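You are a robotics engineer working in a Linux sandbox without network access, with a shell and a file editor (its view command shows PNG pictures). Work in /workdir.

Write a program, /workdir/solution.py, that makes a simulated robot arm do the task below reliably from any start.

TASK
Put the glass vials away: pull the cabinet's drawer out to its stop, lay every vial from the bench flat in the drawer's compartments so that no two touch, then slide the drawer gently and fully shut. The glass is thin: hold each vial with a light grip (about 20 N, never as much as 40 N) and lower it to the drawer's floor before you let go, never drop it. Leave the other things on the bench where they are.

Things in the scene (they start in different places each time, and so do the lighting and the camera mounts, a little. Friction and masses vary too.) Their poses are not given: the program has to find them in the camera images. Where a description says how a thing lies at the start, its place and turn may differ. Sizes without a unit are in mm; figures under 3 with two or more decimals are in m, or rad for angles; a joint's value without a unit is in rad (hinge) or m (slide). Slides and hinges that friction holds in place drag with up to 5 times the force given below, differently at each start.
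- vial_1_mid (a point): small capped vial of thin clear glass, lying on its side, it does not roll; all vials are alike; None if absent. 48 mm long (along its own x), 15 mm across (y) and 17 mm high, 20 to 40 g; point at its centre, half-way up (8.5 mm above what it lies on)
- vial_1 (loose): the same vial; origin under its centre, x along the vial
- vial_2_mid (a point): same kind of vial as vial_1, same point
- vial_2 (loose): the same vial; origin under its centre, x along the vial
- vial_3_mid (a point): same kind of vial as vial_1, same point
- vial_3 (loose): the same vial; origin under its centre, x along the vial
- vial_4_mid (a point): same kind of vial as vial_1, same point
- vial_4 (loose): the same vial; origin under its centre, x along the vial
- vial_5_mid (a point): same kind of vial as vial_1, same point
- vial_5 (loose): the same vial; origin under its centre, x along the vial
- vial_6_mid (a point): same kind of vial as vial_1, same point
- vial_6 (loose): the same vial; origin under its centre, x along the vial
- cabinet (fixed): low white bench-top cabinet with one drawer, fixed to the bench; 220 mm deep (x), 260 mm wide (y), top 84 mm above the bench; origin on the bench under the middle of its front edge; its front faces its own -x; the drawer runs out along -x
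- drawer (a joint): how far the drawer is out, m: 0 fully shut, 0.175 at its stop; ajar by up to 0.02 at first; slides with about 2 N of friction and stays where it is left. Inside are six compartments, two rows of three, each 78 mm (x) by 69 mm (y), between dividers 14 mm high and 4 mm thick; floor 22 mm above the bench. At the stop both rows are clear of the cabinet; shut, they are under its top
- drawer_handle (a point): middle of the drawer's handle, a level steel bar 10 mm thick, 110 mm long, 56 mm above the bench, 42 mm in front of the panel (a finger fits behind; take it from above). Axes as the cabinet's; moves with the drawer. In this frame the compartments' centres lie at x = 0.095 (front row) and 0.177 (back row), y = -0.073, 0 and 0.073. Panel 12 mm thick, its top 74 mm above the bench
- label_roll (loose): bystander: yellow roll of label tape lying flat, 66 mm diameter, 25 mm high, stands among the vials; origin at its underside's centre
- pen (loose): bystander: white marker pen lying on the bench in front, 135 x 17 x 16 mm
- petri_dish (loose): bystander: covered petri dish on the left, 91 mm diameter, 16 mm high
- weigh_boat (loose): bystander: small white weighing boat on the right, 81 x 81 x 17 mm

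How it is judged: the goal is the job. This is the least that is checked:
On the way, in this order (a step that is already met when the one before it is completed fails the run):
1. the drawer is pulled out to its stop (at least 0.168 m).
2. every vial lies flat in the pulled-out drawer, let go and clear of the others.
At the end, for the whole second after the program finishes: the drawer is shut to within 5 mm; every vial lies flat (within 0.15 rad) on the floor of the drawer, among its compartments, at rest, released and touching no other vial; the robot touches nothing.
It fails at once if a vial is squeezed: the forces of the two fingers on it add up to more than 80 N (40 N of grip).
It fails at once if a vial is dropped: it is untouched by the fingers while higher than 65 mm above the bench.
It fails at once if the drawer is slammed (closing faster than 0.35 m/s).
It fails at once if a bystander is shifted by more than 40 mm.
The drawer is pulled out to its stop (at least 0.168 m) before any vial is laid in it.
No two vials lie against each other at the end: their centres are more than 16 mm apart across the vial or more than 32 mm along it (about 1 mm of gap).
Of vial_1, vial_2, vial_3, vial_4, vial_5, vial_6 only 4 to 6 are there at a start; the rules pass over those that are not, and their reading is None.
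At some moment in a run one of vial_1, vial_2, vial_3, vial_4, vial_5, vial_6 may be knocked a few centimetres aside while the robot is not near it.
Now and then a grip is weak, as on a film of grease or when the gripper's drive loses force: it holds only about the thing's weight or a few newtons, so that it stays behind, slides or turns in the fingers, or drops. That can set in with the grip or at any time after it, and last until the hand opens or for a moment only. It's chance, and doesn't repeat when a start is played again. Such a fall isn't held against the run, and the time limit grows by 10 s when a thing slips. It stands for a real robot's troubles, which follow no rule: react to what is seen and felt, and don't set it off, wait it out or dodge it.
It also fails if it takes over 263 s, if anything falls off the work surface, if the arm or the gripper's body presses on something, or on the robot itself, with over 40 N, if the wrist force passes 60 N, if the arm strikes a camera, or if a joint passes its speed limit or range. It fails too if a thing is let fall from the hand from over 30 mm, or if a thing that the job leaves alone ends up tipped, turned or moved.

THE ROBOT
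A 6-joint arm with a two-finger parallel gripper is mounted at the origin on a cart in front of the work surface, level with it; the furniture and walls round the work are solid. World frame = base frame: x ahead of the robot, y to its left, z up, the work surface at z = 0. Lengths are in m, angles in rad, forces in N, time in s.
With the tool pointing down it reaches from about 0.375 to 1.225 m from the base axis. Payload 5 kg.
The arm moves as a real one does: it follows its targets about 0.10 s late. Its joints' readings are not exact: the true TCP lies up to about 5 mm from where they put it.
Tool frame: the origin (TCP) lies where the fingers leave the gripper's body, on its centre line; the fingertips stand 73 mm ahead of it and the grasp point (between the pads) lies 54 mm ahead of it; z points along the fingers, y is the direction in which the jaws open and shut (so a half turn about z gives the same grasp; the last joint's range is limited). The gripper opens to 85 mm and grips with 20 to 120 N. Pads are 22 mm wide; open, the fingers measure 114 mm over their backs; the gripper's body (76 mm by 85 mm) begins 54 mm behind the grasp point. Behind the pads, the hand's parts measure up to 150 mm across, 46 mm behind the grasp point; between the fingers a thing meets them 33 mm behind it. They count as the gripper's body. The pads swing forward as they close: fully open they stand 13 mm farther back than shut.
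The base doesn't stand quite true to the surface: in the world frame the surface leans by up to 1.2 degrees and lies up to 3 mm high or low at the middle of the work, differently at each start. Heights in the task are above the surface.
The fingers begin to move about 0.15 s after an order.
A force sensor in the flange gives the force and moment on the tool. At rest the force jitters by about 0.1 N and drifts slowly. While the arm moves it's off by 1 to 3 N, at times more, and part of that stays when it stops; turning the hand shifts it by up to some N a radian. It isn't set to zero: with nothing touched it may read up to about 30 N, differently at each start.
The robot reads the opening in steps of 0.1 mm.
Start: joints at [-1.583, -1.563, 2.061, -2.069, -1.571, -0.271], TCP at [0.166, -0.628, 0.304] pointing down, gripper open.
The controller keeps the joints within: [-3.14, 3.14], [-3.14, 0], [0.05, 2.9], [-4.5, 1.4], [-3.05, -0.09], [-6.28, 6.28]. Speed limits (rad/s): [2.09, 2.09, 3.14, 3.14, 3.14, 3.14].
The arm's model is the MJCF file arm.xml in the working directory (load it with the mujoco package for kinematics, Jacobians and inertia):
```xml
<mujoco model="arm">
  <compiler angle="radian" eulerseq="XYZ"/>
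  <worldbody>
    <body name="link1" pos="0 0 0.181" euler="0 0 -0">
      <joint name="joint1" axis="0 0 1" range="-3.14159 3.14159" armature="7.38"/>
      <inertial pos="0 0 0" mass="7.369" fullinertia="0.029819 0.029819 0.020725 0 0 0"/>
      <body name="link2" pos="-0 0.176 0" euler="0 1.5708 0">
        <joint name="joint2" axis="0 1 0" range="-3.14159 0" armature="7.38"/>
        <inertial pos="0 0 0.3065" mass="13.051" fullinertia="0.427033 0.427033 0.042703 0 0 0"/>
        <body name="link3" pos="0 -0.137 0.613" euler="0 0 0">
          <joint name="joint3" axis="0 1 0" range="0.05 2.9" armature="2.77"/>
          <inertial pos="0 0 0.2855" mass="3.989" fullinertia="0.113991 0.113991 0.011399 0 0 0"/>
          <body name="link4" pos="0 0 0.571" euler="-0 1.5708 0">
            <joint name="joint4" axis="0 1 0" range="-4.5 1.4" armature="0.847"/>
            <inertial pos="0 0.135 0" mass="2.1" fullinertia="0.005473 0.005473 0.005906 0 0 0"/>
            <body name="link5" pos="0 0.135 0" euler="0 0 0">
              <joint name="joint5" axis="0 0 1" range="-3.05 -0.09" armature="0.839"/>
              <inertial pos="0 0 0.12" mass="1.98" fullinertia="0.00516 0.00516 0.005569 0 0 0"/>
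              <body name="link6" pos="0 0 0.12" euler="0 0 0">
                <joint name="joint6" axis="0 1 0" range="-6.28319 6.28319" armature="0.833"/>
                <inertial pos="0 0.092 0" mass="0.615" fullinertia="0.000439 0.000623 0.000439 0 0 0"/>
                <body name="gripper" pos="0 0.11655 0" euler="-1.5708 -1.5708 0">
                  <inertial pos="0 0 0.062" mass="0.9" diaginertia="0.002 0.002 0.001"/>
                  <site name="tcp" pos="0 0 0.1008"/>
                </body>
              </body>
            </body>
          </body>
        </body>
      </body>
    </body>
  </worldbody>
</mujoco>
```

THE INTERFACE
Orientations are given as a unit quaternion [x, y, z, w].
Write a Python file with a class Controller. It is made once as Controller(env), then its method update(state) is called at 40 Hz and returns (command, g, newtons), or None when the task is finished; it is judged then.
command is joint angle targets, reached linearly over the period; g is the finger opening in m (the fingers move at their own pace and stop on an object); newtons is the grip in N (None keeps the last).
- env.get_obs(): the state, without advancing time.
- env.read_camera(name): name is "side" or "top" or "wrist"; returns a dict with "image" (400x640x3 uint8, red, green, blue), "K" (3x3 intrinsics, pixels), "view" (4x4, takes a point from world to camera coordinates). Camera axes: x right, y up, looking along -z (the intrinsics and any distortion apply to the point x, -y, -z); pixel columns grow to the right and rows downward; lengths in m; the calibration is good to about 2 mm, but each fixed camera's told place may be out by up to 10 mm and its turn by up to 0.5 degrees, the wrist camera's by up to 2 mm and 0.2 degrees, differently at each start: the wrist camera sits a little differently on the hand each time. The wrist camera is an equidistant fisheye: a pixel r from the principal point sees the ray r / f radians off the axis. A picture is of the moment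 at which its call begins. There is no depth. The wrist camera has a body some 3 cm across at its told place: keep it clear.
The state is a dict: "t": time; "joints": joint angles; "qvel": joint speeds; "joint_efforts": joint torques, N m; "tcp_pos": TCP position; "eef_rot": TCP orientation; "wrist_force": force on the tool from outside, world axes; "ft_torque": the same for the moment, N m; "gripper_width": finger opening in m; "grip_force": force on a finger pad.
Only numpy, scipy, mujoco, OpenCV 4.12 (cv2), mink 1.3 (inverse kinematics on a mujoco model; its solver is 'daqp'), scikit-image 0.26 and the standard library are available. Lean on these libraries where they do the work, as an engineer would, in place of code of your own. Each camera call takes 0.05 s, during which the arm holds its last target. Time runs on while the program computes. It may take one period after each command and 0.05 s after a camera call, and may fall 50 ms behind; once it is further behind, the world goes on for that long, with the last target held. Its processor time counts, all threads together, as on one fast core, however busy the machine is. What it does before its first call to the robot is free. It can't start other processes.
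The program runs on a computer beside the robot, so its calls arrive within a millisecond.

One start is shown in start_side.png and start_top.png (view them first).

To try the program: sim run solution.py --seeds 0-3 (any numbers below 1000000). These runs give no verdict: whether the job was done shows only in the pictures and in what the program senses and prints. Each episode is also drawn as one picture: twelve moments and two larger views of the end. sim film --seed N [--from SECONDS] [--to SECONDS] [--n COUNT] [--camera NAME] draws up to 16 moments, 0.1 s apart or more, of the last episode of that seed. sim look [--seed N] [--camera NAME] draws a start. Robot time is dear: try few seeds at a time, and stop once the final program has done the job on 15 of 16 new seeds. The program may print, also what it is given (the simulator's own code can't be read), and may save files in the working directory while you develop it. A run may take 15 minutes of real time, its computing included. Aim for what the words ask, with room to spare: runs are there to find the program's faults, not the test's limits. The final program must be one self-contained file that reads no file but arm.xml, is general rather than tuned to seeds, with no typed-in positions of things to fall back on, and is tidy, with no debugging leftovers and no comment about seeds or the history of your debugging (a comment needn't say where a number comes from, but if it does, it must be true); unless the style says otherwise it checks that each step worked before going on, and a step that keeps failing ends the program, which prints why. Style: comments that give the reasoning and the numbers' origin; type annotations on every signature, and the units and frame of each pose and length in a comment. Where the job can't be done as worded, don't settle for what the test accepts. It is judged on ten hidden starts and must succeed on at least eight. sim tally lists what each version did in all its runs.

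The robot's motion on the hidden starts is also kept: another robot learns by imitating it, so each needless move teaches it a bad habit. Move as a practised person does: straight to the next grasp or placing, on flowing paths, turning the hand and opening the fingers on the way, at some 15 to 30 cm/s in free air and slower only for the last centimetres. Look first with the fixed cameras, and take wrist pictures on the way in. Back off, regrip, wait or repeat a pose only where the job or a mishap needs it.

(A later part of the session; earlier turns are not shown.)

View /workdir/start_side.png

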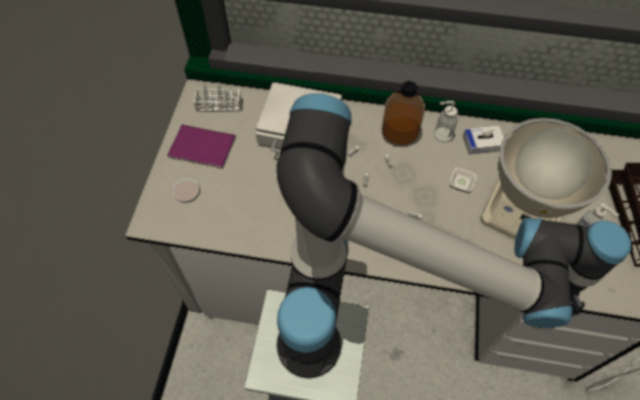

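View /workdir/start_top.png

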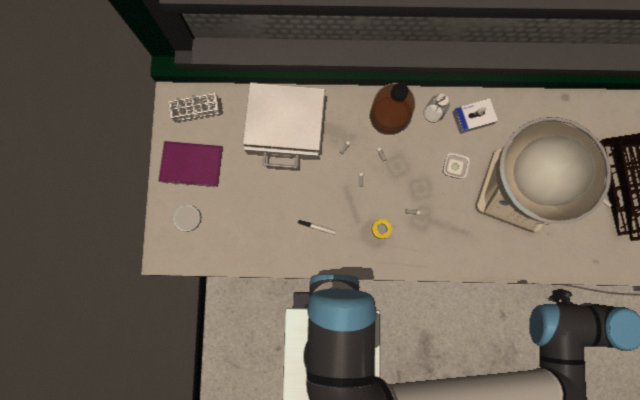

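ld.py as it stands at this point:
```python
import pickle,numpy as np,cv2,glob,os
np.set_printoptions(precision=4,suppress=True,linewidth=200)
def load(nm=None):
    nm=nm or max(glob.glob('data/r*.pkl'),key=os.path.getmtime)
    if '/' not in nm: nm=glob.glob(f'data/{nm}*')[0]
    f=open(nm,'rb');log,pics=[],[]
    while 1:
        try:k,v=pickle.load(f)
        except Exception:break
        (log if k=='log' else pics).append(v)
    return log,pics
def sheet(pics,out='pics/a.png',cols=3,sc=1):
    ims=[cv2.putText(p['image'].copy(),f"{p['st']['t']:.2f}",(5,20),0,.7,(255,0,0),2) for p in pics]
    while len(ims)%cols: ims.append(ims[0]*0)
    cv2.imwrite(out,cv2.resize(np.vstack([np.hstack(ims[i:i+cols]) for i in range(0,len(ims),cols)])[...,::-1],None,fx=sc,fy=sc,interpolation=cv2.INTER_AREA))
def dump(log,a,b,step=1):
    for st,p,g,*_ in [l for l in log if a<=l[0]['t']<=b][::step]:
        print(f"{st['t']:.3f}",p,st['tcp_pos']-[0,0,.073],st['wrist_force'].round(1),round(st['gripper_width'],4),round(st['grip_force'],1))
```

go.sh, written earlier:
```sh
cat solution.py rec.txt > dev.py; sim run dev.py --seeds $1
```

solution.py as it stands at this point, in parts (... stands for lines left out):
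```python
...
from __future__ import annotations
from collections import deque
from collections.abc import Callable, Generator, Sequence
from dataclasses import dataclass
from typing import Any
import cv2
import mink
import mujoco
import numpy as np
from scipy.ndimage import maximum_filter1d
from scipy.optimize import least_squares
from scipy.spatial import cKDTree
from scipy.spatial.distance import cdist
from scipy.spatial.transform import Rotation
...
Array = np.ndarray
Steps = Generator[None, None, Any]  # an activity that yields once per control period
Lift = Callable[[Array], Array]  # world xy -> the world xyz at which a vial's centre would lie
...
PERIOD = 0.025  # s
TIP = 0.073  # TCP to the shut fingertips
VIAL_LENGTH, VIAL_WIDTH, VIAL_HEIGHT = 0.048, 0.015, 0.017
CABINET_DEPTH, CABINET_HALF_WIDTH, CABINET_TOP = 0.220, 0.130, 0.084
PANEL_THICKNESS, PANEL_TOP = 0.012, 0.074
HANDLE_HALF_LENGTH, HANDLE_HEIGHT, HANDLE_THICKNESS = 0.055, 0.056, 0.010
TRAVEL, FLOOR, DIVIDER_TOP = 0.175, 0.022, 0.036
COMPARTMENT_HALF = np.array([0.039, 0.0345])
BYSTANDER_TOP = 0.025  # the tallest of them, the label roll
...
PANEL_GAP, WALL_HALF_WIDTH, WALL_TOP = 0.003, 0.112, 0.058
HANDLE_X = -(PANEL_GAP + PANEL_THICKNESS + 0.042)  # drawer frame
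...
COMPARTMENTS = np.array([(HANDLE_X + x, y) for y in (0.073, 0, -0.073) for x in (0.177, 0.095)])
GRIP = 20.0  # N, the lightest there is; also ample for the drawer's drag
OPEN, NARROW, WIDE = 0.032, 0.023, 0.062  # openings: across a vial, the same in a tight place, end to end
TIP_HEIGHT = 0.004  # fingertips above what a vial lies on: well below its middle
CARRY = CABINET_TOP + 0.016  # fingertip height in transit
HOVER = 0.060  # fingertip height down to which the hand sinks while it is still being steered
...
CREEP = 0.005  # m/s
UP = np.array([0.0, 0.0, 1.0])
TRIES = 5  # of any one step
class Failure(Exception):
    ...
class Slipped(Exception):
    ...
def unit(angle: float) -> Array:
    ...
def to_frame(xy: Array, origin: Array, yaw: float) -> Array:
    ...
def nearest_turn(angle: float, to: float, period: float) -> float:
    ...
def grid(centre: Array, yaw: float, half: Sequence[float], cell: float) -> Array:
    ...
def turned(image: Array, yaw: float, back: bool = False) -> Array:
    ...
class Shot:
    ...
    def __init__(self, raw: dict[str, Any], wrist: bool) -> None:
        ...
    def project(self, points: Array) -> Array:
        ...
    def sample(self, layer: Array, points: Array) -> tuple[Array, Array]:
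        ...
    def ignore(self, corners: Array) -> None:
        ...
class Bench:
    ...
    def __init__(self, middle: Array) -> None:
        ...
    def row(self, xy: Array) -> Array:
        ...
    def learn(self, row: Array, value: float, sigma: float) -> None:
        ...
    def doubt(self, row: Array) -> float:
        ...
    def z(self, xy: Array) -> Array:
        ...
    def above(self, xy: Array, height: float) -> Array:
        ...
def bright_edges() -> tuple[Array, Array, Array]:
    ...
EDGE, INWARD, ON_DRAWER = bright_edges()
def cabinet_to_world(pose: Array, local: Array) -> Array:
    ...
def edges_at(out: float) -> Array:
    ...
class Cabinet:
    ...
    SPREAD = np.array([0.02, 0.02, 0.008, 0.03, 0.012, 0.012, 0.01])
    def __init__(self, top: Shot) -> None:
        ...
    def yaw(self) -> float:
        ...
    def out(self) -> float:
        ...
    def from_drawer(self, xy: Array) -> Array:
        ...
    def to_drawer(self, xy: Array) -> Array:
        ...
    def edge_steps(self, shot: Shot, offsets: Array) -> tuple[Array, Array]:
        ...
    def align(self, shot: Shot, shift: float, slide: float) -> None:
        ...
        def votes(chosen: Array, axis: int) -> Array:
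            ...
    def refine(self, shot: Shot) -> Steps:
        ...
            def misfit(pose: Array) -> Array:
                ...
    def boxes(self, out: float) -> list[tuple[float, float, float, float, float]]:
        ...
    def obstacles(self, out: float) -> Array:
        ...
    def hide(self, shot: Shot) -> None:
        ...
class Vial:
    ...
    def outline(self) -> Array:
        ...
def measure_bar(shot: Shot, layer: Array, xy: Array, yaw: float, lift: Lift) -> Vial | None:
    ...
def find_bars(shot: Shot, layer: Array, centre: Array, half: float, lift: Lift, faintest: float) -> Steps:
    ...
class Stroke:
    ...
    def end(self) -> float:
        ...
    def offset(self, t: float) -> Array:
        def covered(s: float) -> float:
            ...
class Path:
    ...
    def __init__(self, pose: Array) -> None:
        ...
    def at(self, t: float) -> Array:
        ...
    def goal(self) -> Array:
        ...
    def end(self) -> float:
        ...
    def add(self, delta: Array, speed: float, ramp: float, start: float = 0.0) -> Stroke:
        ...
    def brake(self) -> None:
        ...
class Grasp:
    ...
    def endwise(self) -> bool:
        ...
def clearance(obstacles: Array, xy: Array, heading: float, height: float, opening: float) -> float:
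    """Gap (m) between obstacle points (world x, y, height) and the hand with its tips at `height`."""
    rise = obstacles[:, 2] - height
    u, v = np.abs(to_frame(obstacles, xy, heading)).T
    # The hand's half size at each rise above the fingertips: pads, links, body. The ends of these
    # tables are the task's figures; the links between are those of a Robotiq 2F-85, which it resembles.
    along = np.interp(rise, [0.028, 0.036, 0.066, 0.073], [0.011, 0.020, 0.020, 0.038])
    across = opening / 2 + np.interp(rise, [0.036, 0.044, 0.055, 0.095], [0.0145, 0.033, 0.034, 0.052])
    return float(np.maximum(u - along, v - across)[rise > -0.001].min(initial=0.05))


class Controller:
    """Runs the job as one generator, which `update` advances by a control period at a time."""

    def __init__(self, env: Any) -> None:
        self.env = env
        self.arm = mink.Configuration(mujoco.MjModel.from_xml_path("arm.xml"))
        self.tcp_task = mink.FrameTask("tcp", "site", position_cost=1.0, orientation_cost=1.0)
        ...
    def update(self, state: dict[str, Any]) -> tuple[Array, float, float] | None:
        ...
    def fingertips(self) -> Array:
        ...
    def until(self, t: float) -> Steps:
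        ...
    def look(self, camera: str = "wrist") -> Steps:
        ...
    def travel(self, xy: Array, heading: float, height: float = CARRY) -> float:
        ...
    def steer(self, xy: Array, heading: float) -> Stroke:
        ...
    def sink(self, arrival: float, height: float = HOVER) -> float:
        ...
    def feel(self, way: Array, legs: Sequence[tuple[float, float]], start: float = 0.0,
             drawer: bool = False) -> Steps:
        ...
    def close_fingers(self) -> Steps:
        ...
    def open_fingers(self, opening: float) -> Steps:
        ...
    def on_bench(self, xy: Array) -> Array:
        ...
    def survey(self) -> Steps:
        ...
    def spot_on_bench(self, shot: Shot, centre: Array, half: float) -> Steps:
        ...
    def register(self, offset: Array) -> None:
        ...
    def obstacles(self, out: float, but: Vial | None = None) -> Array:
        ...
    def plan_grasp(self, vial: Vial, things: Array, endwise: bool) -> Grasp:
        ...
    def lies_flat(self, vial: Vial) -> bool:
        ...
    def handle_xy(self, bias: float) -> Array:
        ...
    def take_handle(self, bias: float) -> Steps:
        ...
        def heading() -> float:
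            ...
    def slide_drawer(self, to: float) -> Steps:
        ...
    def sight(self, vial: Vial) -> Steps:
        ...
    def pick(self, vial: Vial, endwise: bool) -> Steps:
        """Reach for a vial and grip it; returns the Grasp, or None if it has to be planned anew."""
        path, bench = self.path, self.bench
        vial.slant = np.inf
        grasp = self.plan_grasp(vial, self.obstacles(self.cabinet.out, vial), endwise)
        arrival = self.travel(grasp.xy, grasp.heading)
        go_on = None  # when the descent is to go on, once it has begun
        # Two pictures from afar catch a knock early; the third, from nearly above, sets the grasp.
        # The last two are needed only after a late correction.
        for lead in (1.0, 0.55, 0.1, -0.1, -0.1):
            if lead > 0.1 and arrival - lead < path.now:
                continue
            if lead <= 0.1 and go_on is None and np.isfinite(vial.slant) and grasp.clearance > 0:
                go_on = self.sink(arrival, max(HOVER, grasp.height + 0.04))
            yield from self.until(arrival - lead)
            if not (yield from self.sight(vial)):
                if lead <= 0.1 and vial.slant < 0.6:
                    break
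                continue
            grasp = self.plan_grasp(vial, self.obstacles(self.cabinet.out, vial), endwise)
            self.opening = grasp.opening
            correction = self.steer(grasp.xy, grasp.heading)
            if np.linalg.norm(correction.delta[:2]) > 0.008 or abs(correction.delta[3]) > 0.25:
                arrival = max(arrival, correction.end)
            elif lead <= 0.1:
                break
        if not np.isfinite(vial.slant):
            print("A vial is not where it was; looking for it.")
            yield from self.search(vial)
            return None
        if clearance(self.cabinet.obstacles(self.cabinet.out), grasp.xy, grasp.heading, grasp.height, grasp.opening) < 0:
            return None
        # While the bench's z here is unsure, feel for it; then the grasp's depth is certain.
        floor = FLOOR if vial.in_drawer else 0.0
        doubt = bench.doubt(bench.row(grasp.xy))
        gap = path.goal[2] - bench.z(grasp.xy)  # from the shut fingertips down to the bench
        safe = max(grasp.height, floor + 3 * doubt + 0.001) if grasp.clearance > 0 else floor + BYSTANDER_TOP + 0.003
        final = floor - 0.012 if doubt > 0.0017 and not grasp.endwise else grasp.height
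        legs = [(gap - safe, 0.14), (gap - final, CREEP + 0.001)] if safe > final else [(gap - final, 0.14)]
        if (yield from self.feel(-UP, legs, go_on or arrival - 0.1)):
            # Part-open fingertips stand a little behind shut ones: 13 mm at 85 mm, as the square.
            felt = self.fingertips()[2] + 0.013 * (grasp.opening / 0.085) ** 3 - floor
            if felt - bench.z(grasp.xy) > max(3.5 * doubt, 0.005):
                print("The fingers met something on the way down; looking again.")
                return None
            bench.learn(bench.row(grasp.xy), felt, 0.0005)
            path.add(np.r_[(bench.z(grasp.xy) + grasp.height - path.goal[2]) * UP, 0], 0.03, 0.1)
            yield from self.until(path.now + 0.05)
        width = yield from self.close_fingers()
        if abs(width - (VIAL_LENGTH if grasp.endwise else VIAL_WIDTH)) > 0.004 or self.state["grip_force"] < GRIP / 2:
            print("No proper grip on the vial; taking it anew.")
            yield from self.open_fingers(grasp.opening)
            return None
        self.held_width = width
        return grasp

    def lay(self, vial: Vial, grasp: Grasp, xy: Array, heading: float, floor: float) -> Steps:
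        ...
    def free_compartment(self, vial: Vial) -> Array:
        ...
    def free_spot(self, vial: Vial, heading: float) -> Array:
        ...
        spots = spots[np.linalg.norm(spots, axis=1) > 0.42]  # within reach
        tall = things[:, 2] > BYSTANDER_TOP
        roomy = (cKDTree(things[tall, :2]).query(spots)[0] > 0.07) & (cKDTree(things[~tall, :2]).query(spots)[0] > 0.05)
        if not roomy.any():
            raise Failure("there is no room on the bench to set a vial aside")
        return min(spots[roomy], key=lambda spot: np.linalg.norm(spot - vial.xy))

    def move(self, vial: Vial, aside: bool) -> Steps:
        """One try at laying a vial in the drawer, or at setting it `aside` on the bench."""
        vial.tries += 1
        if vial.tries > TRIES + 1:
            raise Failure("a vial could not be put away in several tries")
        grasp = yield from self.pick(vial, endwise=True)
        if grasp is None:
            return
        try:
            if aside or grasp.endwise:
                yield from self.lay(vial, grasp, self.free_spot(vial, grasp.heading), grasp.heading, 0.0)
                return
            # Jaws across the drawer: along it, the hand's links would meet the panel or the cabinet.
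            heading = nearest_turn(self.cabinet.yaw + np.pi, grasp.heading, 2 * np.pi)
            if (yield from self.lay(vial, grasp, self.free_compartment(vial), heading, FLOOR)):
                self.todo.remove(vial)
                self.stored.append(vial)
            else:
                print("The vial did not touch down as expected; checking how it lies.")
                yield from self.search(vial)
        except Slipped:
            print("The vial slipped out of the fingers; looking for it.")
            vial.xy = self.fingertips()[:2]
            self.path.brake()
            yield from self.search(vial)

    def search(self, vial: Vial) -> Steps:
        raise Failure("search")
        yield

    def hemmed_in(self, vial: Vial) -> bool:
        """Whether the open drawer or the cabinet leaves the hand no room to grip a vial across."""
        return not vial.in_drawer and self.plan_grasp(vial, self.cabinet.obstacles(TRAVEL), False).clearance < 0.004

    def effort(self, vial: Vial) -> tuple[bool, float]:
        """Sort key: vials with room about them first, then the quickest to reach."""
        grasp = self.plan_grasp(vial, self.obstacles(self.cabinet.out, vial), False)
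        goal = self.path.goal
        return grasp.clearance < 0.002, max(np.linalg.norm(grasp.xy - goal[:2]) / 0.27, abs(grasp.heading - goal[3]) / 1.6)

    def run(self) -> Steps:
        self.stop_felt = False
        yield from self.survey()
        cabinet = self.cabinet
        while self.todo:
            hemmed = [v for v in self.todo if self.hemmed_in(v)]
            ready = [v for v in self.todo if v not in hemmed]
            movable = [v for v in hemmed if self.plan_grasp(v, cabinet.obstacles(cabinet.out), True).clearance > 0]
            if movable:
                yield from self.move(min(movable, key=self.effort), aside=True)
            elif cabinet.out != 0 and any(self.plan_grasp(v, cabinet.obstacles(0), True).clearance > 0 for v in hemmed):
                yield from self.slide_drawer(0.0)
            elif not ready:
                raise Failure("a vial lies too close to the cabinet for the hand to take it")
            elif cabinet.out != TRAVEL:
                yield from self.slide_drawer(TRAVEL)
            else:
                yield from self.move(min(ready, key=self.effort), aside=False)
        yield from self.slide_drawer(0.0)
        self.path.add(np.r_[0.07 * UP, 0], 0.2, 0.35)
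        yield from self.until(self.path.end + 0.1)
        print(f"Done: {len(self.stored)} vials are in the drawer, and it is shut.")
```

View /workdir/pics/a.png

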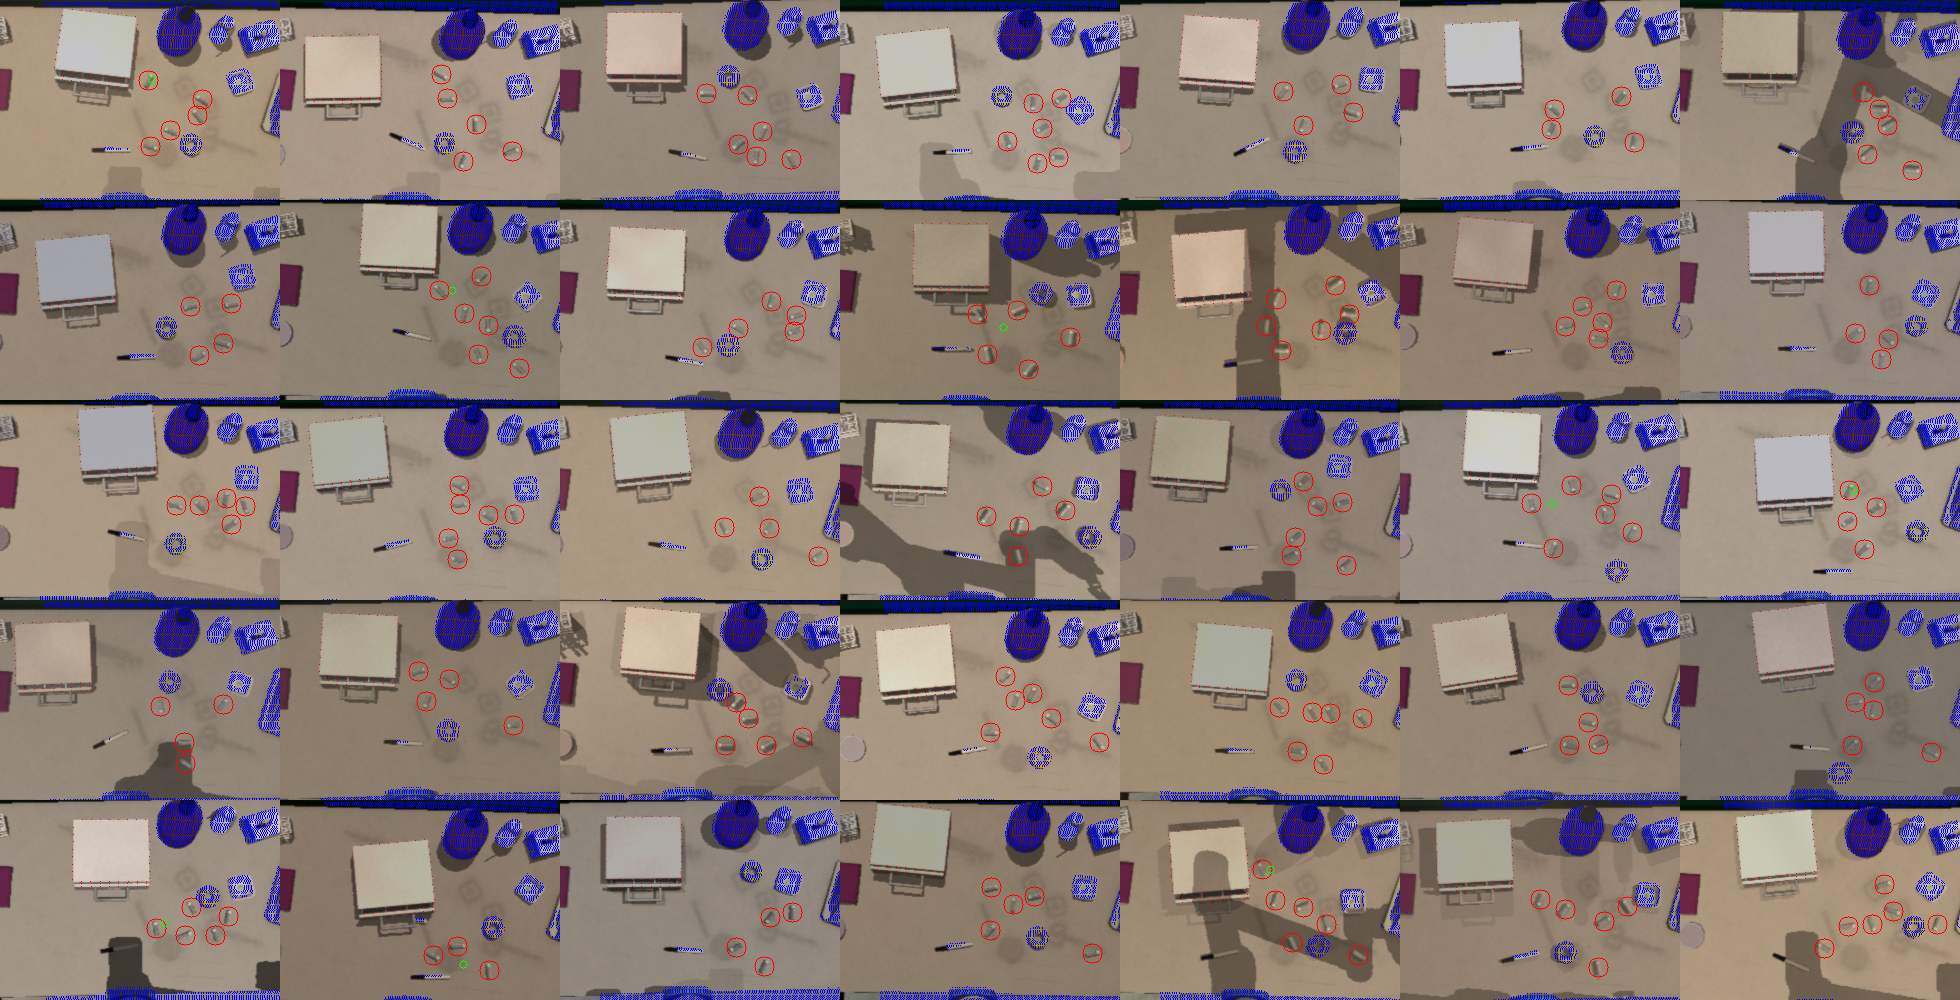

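```bash
cd /workdir; python - <<'E'
s=open('solution.py').read()
a=s.index("    # The hand's half size at each rise");b=s.index("class Controller:")
s=s[:a]+'''    # The hand's section at each rise above the fingertips, as three crossed rectangles (half sizes).
    # Pads and body are the task's figures; the links follow a Robotiq 2F-85, which it resembles.
    backs = opening / 2 + 0.0145
    outer = opening / 2 + np.interp(rise, [0.036, 0.044, 0.055, 0.095], [0.0145, 0.033, 0.034, 0.052])
    fingers = np.maximum(u - np.where(rise > 0.028, 0.014, 0.011), v - outer)
    inner_links = np.where(rise > 0.032, np.maximum(u - 0.020, v - backs), np.inf)
    body = np.where(rise > 0.071, np.maximum(u - 0.038, v - 0.0425), np.inf)
    return float(np.min([fingers, inner_links, body], 0)[rise > -0.001].min(initial=0.05))


'''+s[b:]
a=s.index("    def hemmed_in");b=s.index("    def effort")
s=s[:a]+'''    def room(self, vial: Vial, out: float, endwise: bool = True) -> float:
        """The clearance (m, counted up to 5 mm) that the cabinet leaves for a grasp, the drawer `out`."""
        return min(self.plan_grasp(vial, self.cabinet.obstacles(out), endwise).clearance, 0.005)

'''+s[b:]
a=s.index("        while self.todo:\n");b=s.index("        yield from self.slide_drawer(0.0)\n        self.path.add")
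s=s[:a]+'''        while self.todo:
            if cabinet.out == TRAVEL:
                ready = [v for v in self.todo if v.in_drawer or self.room(v, TRAVEL) > 0]
                if ready:
                    yield from self.move(min(ready, key=self.effort))
                elif any(self.room(v, 0.0) > 0 for v in self.todo):
                    print("A vial lies too close to the open drawer; shutting it to get at the vial.")
                    yield from self.slide_drawer(0.0)
                else:
                    raise Failure("a vial lies too close to the cabinet for the hand to take it")
            else:
                # The drawer runs out over any vial in its way, so those have to be set aside first.
                in_the_way = [v for v in self.todo if not v.in_drawer
                              and self.room(v, cabinet.out) > max(self.room(v, TRAVEL, endwise=False) + 0.001, 0)]
                if in_the_way:
                    yield from self.move(min(in_the_way, key=self.effort))
                else:
                    yield from self.slide_drawer(TRAVEL)
'''+s[b:]
s=s.replace("def move(self, vial: Vial, aside: bool)","def move(self, vial: Vial)").replace("or at setting it `aside` on the bench","or, where that cannot be, at setting it aside").replace("if aside or grasp.endwise:","if self.cabinet.out != TRAVEL or grasp.endwise:")
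s=s.replace('''if grasp.clearance > 0 else floor + BYSTANDER_TOP + 0.003''','''if grasp.clearance > 0.002 else floor + BYSTANDER_TOP + 0.003''')
open('solution.py','w').write(s)
E
cat >> rec.txt <<'E'
    def feel(s, way, legs, start=0.0, drawer=False):
        t0 = s.state['t']; f0 = np.mean(s.forces, 0)
        r = yield from super().feel(way, legs, start, drawer)
        tip = s.fingertips()
        print(f"  {t0:.1f}-{s.state['t']:.1f} feel {'drawer' if drawer else 'held' if s.held_width else 'empty'} {r} h={1e3*(tip[2]-s.bench.z(tip)):.1f} legs", np.round([l[0]*1e3 for l in legs], 1), 'plane', s.bench.plane, f"out {s.cabinet.to_drawer(tip)[0]-HANDLE_X-s.cabinet.out:.4f}" if drawer else '', s.cabinet.pose if drawer else '')
        return r
    def sight(s, v):
        old = v.xy.copy(); r = yield from super().sight(v)
        print(f"  {s.state['t']:.1f} sight", r, v.xy, ((v.xy-old)*1e3).round(1), round(v.slant, 2))
        return r
    def close_fingers(s):
        r = yield from super().close_fingers(); print(f"  {s.state['t']:.1f} grip {r:.4f} {s.state['grip_force']:.1f}"); return r
E
cat >> ld.py <<'E'
def peaks(log,thr=10):
    F=np.array([l[0]['wrist_force'] for l in log]);T=np.array([l[0]['t'] for l in log]);n=np.linalg.norm(F-np.median(F,0),axis=1)
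    G=np.array([l[0]['grip_force'] for l in log])
    print('peaks',[(round(float(T[i]),1),round(n[i])) for i in range(1,len(n)-1) if n[i]>thr and n[i]==n[max(0,i-15):i+15].max()],'grip max',G.max().round(1),'gaps',[(round(float(T[i]),1),round(float(d),2)) for i,d in enumerate(np.diff(T)) if d>.08])
E
python lay.py | grep '(\['; sh go.sh 1; python -c "
from ld import *
peaks(load()[0])"
```

```text
seed 1: stopped at 0.00 s: the program stopped with an error, or used up its computing time (0.0 s)
  peaks (forces smoothed over 0.04 s; joint_speed as a share of its limit): {'wrist_N': 0.0, 'joint_speed': 0.0}
  printed:
    Traceback (most recent call last):
      File "/workdir/dev.py", line 997, in update
        _pk.dump(('log', (st, s.planned(s.now), s.opening, s.now, s.cabinet.pose.copy() if hasattr(s, 'cabinet') else None)), s._f)
                              ^^^^^^^^^
    AttributeError: 'Controller' object has no attribute 'planned'
    data/r24376_129.pkl
1 run
Traceback (most recent call last):
  File "/workdir/lay.py", line 15, in <module>
    t1=time.time();H=[v for v in V if C.hemmed_in(v)];t1=time.time()-t1
                                      ^^^^^^^^^^^
AttributeError: 'Controller' object has no attribute 'hemmed_in'
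numpy/_core/fromnumeric.py:3860: RuntimeWarning: Mean of empty slice.
  return _methods._mean(a, axis=axis, dtype=dtype,
numpy/_core/_methods.py:144: RuntimeWarning: invalid value encountered in scalar divide
  ret = ret.dtype.type(ret / rcount)
Traceback (most recent call last):
  File "<string>", line 3, in <module>
    peaks(load()[0])
    ~~~~~^^^^^^^^^^^
  File "/workdir/ld.py", line 20, in peaks
    F=np.array([l[0]['wrist_force'] for l in log]);T=np.array([l[0]['t'] for l in log]);n=np.linalg.norm(F-np.median(F,0),axis=1)
                                                                                          ~~~~~~~~~~~~~~^^^^^^^^^^^^^^^^^^^^^^^^^
numpy.exceptions.AxisError: axis 1 is out of bounds for array of dimension 1
```

```bash
cd /workdir; sed -i 's/s.planned(s.now), s.opening, s.now/s.path.at(s.path.now), s.opening, s.path.now/' rec.txt; sed -i 's/if C.hemmed_in(v)/if C.room(v,.175,False)<.004/' lay.py; python lay.py | grep '(\['; wc -l solution.py; sh go.sh 1; python -c "
from ld import *
peaks(load()[0])"
```

```text
110 [0.643 0.076 0.    0.002] 5 0.69 0.01 contrast 0.04 clr 0.018 [([-0.084, -0.092], 0.018, False)]
119 [ 0.6855  0.1162 -0.075   0.009 ] 6 0.73 0.017 contrast 0.06 clr 0.013 [([-0.073, -0.116], 0.013, False)]
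128 [0.657 0.077 0.    0.   ] 5 0.59 0.017 contrast 0.04 clr 0.004 [([-0.148, -0.156], 0.05, False)]
129 [0.5743 0.0587 0.1    0.011 ] 3 0.77 0.011 contrast 0.07 clr 0.026 [([-0.162, -0.11], 0.05, False)]
132 [0.6239 0.143  0.075  0.013 ] 6 0.63 0.018 contrast 0.1 clr -0.002 [([0.094, -0.182], 0.006, True)]
976 solution.py
seed 1: ran (49.8 s)
  peaks (forces smoothed over 0.04 s; joint_speed as a share of its limit): {'wrist_N': 23.45, 'joint_speed': 0.37}
  printed:
    data/r24417_168.pkl
      4.7-5.6 feel empty False h=42.5 legs [61.9] plane [-0.0042  0.0037  0.0007]  
      6.0 grip 0.0091 26.6
      6.0-9.2 feel drawer True h=45.2 legs [162.3 177.3] plane [-0.0042  0.0037  0.0007] out -0.1764 [ 0.6521  0.2223 -0.0067  0.1371  0.0126  0.0082  0.0057]
      10.4 sight False [ 0.4341 -0.1089] [0. 0.] inf
      10.9 sight True [ 0.4314 -0.1151] [-2.8 -6.2] 0.2
      11.4 sight True [ 0.4314 -0.113 ] [0.  2.1] 0.33
      11.4-13.4 feel empty True h=2.1 legs [50.9 72. ] plane [-0.0034 -0.0092  0.0005]  
      13.8 grip 0.0143 25.3
      16.0-18.2 feel held True h=28.2 legs [19.5 28.6 59. ] plane [-0.0009 -0.0105 -0.002 ]  
      19.9 sight True [ 0.6188 -0.117 ] [ -2.  -14.1] 0.92
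      20.3 sight True [ 0.618  -0.1119] [-0.9  5.1] 0.36
      20.9 sight True [ 0.6168 -0.1095] [-1.2  2.4] 0.32
      20.9-21.9 feel empty False h=4.0 legs [55.8 56. ] plane [-0.0009 -0.0102  0.0033]  
      22.3 grip 0.0143 24.2
      24.4-26.9 feel held True h=25.0 legs [21.8 30.5 58.9] plane [-0.0009 -0.0102  0.0033]  
      28.9 sight True [ 0.5409 -0.2259] [ -1.6 -11. ] 0.97
      29.4 sight True [ 0.5397 -0.2242] [-1.2  1.7] 0.49
      29.8 sight True [ 0.5408 -0.2221] [1.1 2.1] 0.34
      29.8-30.6 feel empty False h=4.7 legs [56.] plane [-0.0005 -0.007   0.0018]  
      31.0 grip 0.0143 23.7
      33.3-35.5 feel held True h=24.2 legs [24.3 32.5 58.9] plane [-0.0005 -0.007   0.0018]  
      37.5 sight False [ 0.6337 -0.2816] [0. 0.] inf
      38.0 sight True [ 0.6282 -0.2902] [-5.5 -8.6] 0.46
      38.5 sight True [ 0.628  -0.2891] [-0.3  1.1] 0.32
      38.5-39.2 feel empty False h=4.5 legs [56.] plane [-0.0006 -0.0076  0.0003]  
      39.6 grip 0.0143 23.5
      42.1-44.0 feel held True h=26.2 legs [24.  32.3 58.9] plane [-0.0006 -0.0076  0.0003]  
      46.0 sight True [ 0.488  -0.2645] [-46.   43.4] 0.55
      46.4 sight True [ 0.4886 -0.2603] [0.6 4.2] 0.09
      47.0 sight True [ 0.4884 -0.2581] [-0.2  2.2] 0.32
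      47.0-47.8 feel empty False h=4.7 legs [56.] plane [-0.0006 -0.0079  0.0004]  
      48.1 grip 0.0143 24.3
    The vial slipped out of the fingers; looking for it.
    Stopped: search
seed 1 drawn, picture: /workdir/pics/film_14_1.png
1 run
peaks [(6.2, 17), (7.1, 20), (8.1, 14), (9.2, 25), (13.4, 15), (37.6, 10)] grip max 28.7 gaps []
```

```bash
cd /workdir; python - <<'E'
from ld import *
log,pics=load()
for a in (13.3,13.8,18.1,22.3,26.8,31,35.4,39.6,43.9): dump(log,a-.05,a+.15,2) ;print()
dump(log,47.9,49,2)
E
sim film --seed 1 --from 47.8 --to 49.3 --n 12 --camera wrist
```

```text
13.250 [ 0.4314 -0.113  -0.0002 -2.5955] [ 0.4314 -0.113   0.0005] [-3.7 -4.1 -1.3] 0.0319 0.0
13.300 [ 0.4314 -0.113  -0.0005 -2.5955] [ 0.4314 -0.113   0.0002] [-4.  -3.9 -1.2] 0.0319 0.0
13.350 [ 0.4314 -0.113   0.0009 -2.5955] [ 0.4314 -0.113  -0.0001] [-4.6 -3.3  3.9] 0.0319 2.6
13.400 [ 0.4314 -0.113   0.     -2.5955] [ 0.4314 -0.113  -0.0002] [-7.3 -2.1  8.9] 0.0321 5.3
13.450 [ 0.4314 -0.113   0.0008 -2.5955] [ 0.4314 -0.113   0.    ] [-3.5 -4.6 -1.3] 0.0319 0.0

13.750 [ 0.4314 -0.113   0.0044 -2.5955] [ 0.4314 -0.113   0.0043] [-3.7 -4.1 -2.1] 0.0143 25.3
13.800 [ 0.4314 -0.113   0.0044 -2.5955] [ 0.4314 -0.113   0.0044] [-3.6 -3.9 -2.4] 0.0143 25.3
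13.850 [ 0.4314 -0.113   0.0049 -2.5955] [ 0.4314 -0.113   0.0044] [-3.7 -3.9 -2.7] 0.0143 25.3
13.900 [ 0.4314 -0.113   0.0068 -2.5955] [ 0.4313 -0.113   0.0045] [-3.6 -3.7 -2.9] 0.0143 25.3
13.950 [ 0.4314 -0.113   0.0107 -2.5955] [ 0.4313 -0.1129  0.0051] [-3.9 -4.  -3.2] 0.0146 13.2

18.050 [ 0.5863  0.2869  0.0265 -3.0045] [0.5862 0.2869 0.0271] [-4.8 -2.8 -1.8] 0.0142 26.8
18.100 [ 0.5863  0.2869  0.0263 -3.0045] [0.5862 0.2869 0.0268] [-4.5 -2.9 -1.9] 0.0142 26.8
18.150 [ 0.5863  0.2869  0.026  -3.0045] [0.5862 0.2869 0.0266] [-4.7 -3.1 -2.1] 0.0142 26.8
18.200 [ 0.5863  0.2869  0.0258 -3.0045] [0.5863 0.2869 0.0263] [-4.9 -3.2  0.4] 0.0142 27.0
18.250 [ 0.5863  0.2869  0.0264 -3.0045] [0.5863 0.2869 0.0262] [-5.4 -3.6  3.1] 0.0142 27.4

22.250 [ 0.6168 -0.1095  0.0024 -2.5015] [ 0.6169 -0.1096  0.0025] [-2.9 -4.4 -1.2] 0.0143 24.1
22.300 [ 0.6168 -0.1095  0.0024 -2.5015] [ 0.6169 -0.1096  0.0025] [-3.3 -4.5 -0.3] 0.0143 24.2
22.350 [ 0.6168 -0.1095  0.0026 -2.5015] [ 0.6169 -0.1096  0.0025] [-3.2 -4.7 -0.1] 0.0143 24.2
22.400 [ 0.6168 -0.1095  0.0037 -2.5015] [ 0.6169 -0.1096  0.0025] [-3.6 -4.4 -1.4] 0.0143 24.1
22.450 [ 0.6168 -0.1095  0.0066 -2.5015] [ 0.6168 -0.1095  0.0027] [-3.5 -4.7 -2.7] 0.0143 24.0

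26.750 [ 0.505   0.2757  0.026  -3.0045] [0.505  0.2757 0.0266] [-4.8 -3.5 -2.3] 0.0143 24.0
26.800 [ 0.505   0.2757  0.0258 -3.0045] [0.505  0.2757 0.0263] [-4.9 -3.7 -1.9] 0.0143 24.0
26.850 [ 0.505   0.2757  0.0255 -3.0045] [0.505  0.2757 0.026 ] [-4.7 -3.3 -1.8] 0.0143 24.0
26.900 [ 0.505   0.2757  0.0268 -3.0045] [0.505  0.2757 0.0258] [-5.7 -3.2  4.8] 0.0143 24.8
26.950 [ 0.505   0.2757  0.0259 -3.0045] [0.5052 0.2758 0.0259] [-4.2 -3.1 -0.9] 0.0143 24.2

30.950 [ 0.5408 -0.2221  0.0033 -3.0464] [ 0.5409 -0.2222  0.0034] [-4.8 -2.9 -1.4] 0.0143 23.7
31.000 [ 0.5408 -0.2221  0.0034 -3.0464] [ 0.5409 -0.2222  0.0034] [-4.4 -2.9 -1. ] 0.0143 23.7
31.050 [ 0.5408 -0.2221  0.0039 -3.0464] [ 0.5409 -0.2222  0.0034] [-4.8 -2.9 -1.5] 0.0143 23.7
31.100 [ 0.5408 -0.2221  0.0058 -3.0464] [ 0.5408 -0.2222  0.0035] [-4.4 -3.  -2.3] 0.0143 23.6
31.150 [ 0.5408 -0.2221  0.0097 -3.0464] [ 0.5408 -0.2221  0.004 ] [-5.  -2.4 -2.9] 0.0143 23.6

35.350 [ 0.5962  0.2146  0.0238 -3.0045] [0.5962 0.2146 0.0243] [-4.6 -3.3 -1.9] 0.0143 23.6
35.400 [ 0.5962  0.2146  0.0235 -3.0045] [0.5962 0.2146 0.0241] [-5.1 -3.2 -1.6] 0.0143 23.6
35.450 [ 0.5962  0.2146  0.0241 -3.0045] [0.5963 0.2146 0.024 ] [-6.4 -3.2  5.3] 0.0143 24.4
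35.500 [ 0.5962  0.2146  0.0241 -3.0045] [0.5963 0.2146 0.0242] [-5.  -3.6 -1.4] 0.0143 23.6
35.550 [ 0.5962  0.2146  0.0241 -3.0045] [0.5963 0.2146 0.0242] [-5.3 -3.4 -1.8] 0.0143 23.6

39.575 [ 0.628  -0.2891  0.0028 -2.8215] [ 0.628  -0.2891  0.0029] [-4.7 -3.5 -1.3] 0.0143 23.5
39.625 [ 0.628  -0.2891  0.0028 -2.8215] [ 0.628  -0.2891  0.0028] [-4.4 -3.8 -0.6] 0.0143 23.5
39.675 [ 0.628  -0.2891  0.0033 -2.8215] [ 0.628  -0.2891  0.0029] [-4.4 -3.7 -0.8] 0.0143 23.5
39.725 [ 0.628  -0.2891  0.0052 -2.8215] [ 0.628  -0.2891  0.0029] [-4.3 -3.6 -2.6] 0.0143 23.4

43.850 [ 0.515   0.2034  0.0259 -3.0045] [0.515  0.2034 0.0264] [-3.8 -3.2 -2.2] 0.0143 23.4
43.900 [ 0.515   0.2034  0.0256 -3.0045] [0.515  0.2034 0.0262] [-4.4 -3.8 -2.3] 0.0143 23.4
43.950 [ 0.515   0.2034  0.027  -3.0045] [0.515  0.2034 0.026 ] [-5.3 -3.9  4.7] 0.0143 24.2
44.000 [ 0.515   0.2034  0.0261 -3.0045] [0.5152 0.2034 0.0261] [-4.1 -3.5 -0.8] 0.0143 23.6
44.050 [ 0.515   0.2034  0.0261 -3.0045] [0.5151 0.2034 0.0262] [-4.9 -3.4 -1.6] 0.0143 23.4

47.900 [ 0.4884 -0.2581  0.0038 -2.2237] [ 0.4884 -0.2581  0.0038] [-2.3 -4.8 -1.3] 0.0319 0.0
47.950 [ 0.4884 -0.2581  0.0038 -2.2237] [ 0.4884 -0.2581  0.0038] [-2.4 -4.5 -1.4] 0.0261 0.0
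48.000 [ 0.4884 -0.2581  0.0038 -2.2237] [ 0.4884 -0.2581  0.0038] [-3.  -4.5 -1. ] 0.0188 0.2
48.050 [ 0.4884 -0.2581  0.0038 -2.2237] [ 0.4885 -0.2582  0.0039] [-1.7 -5.   0.3] 0.0143 24.3
48.100 [ 0.4884 -0.2581  0.0038 -2.2237] [ 0.4885 -0.2582  0.0039] [-2.3 -4.4  0.2] 0.0143 24.3
48.150 [ 0.4884 -0.2581  0.004  -2.2237] [ 0.4885 -0.2582  0.0039] [-1.8 -4.8  0.2] 0.0143 24.3
48.200 [ 0.4884 -0.2581  0.0051 -2.2237] [ 0.4885 -0.2582  0.0039] [-1.7 -5.1 -0.7] 0.0143 24.3
48.250 [ 0.4884 -0.2581  0.008  -2.2237] [ 0.4884 -0.2581  0.0041] [-2.4 -4.7 -1.9] 0.0146 14.1
48.300 [ 0.4884 -0.2581  0.013  -2.2237] [ 0.4883 -0.2581  0.0052] [-2.2 -4.7 -2.8] 0.0149 3.0
48.350 [ 0.4884 -0.2581  0.0201 -2.2237] [ 0.4883 -0.258   0.0077] [-2.3 -5.2 -3.4] 0.0149 2.0
48.400 [ 0.4885 -0.2578  0.029  -2.2243] [ 0.4882 -0.258   0.0122] [-2.  -4.3 -3.3] 0.0149 1.5
48.450 [ 0.4889 -0.2565  0.0388 -2.2268] [ 0.4882 -0.2579  0.0186] [-3.  -5.4 -2.9] 0.0145 0.0
48.500 [ 0.4897 -0.2538  0.0488 -2.232 ] [ 0.4884 -0.2576  0.0269] [-2.7 -5.  -2.5] 0.0074 0.0
picture: /workdir/pics/part_1_1.png
```

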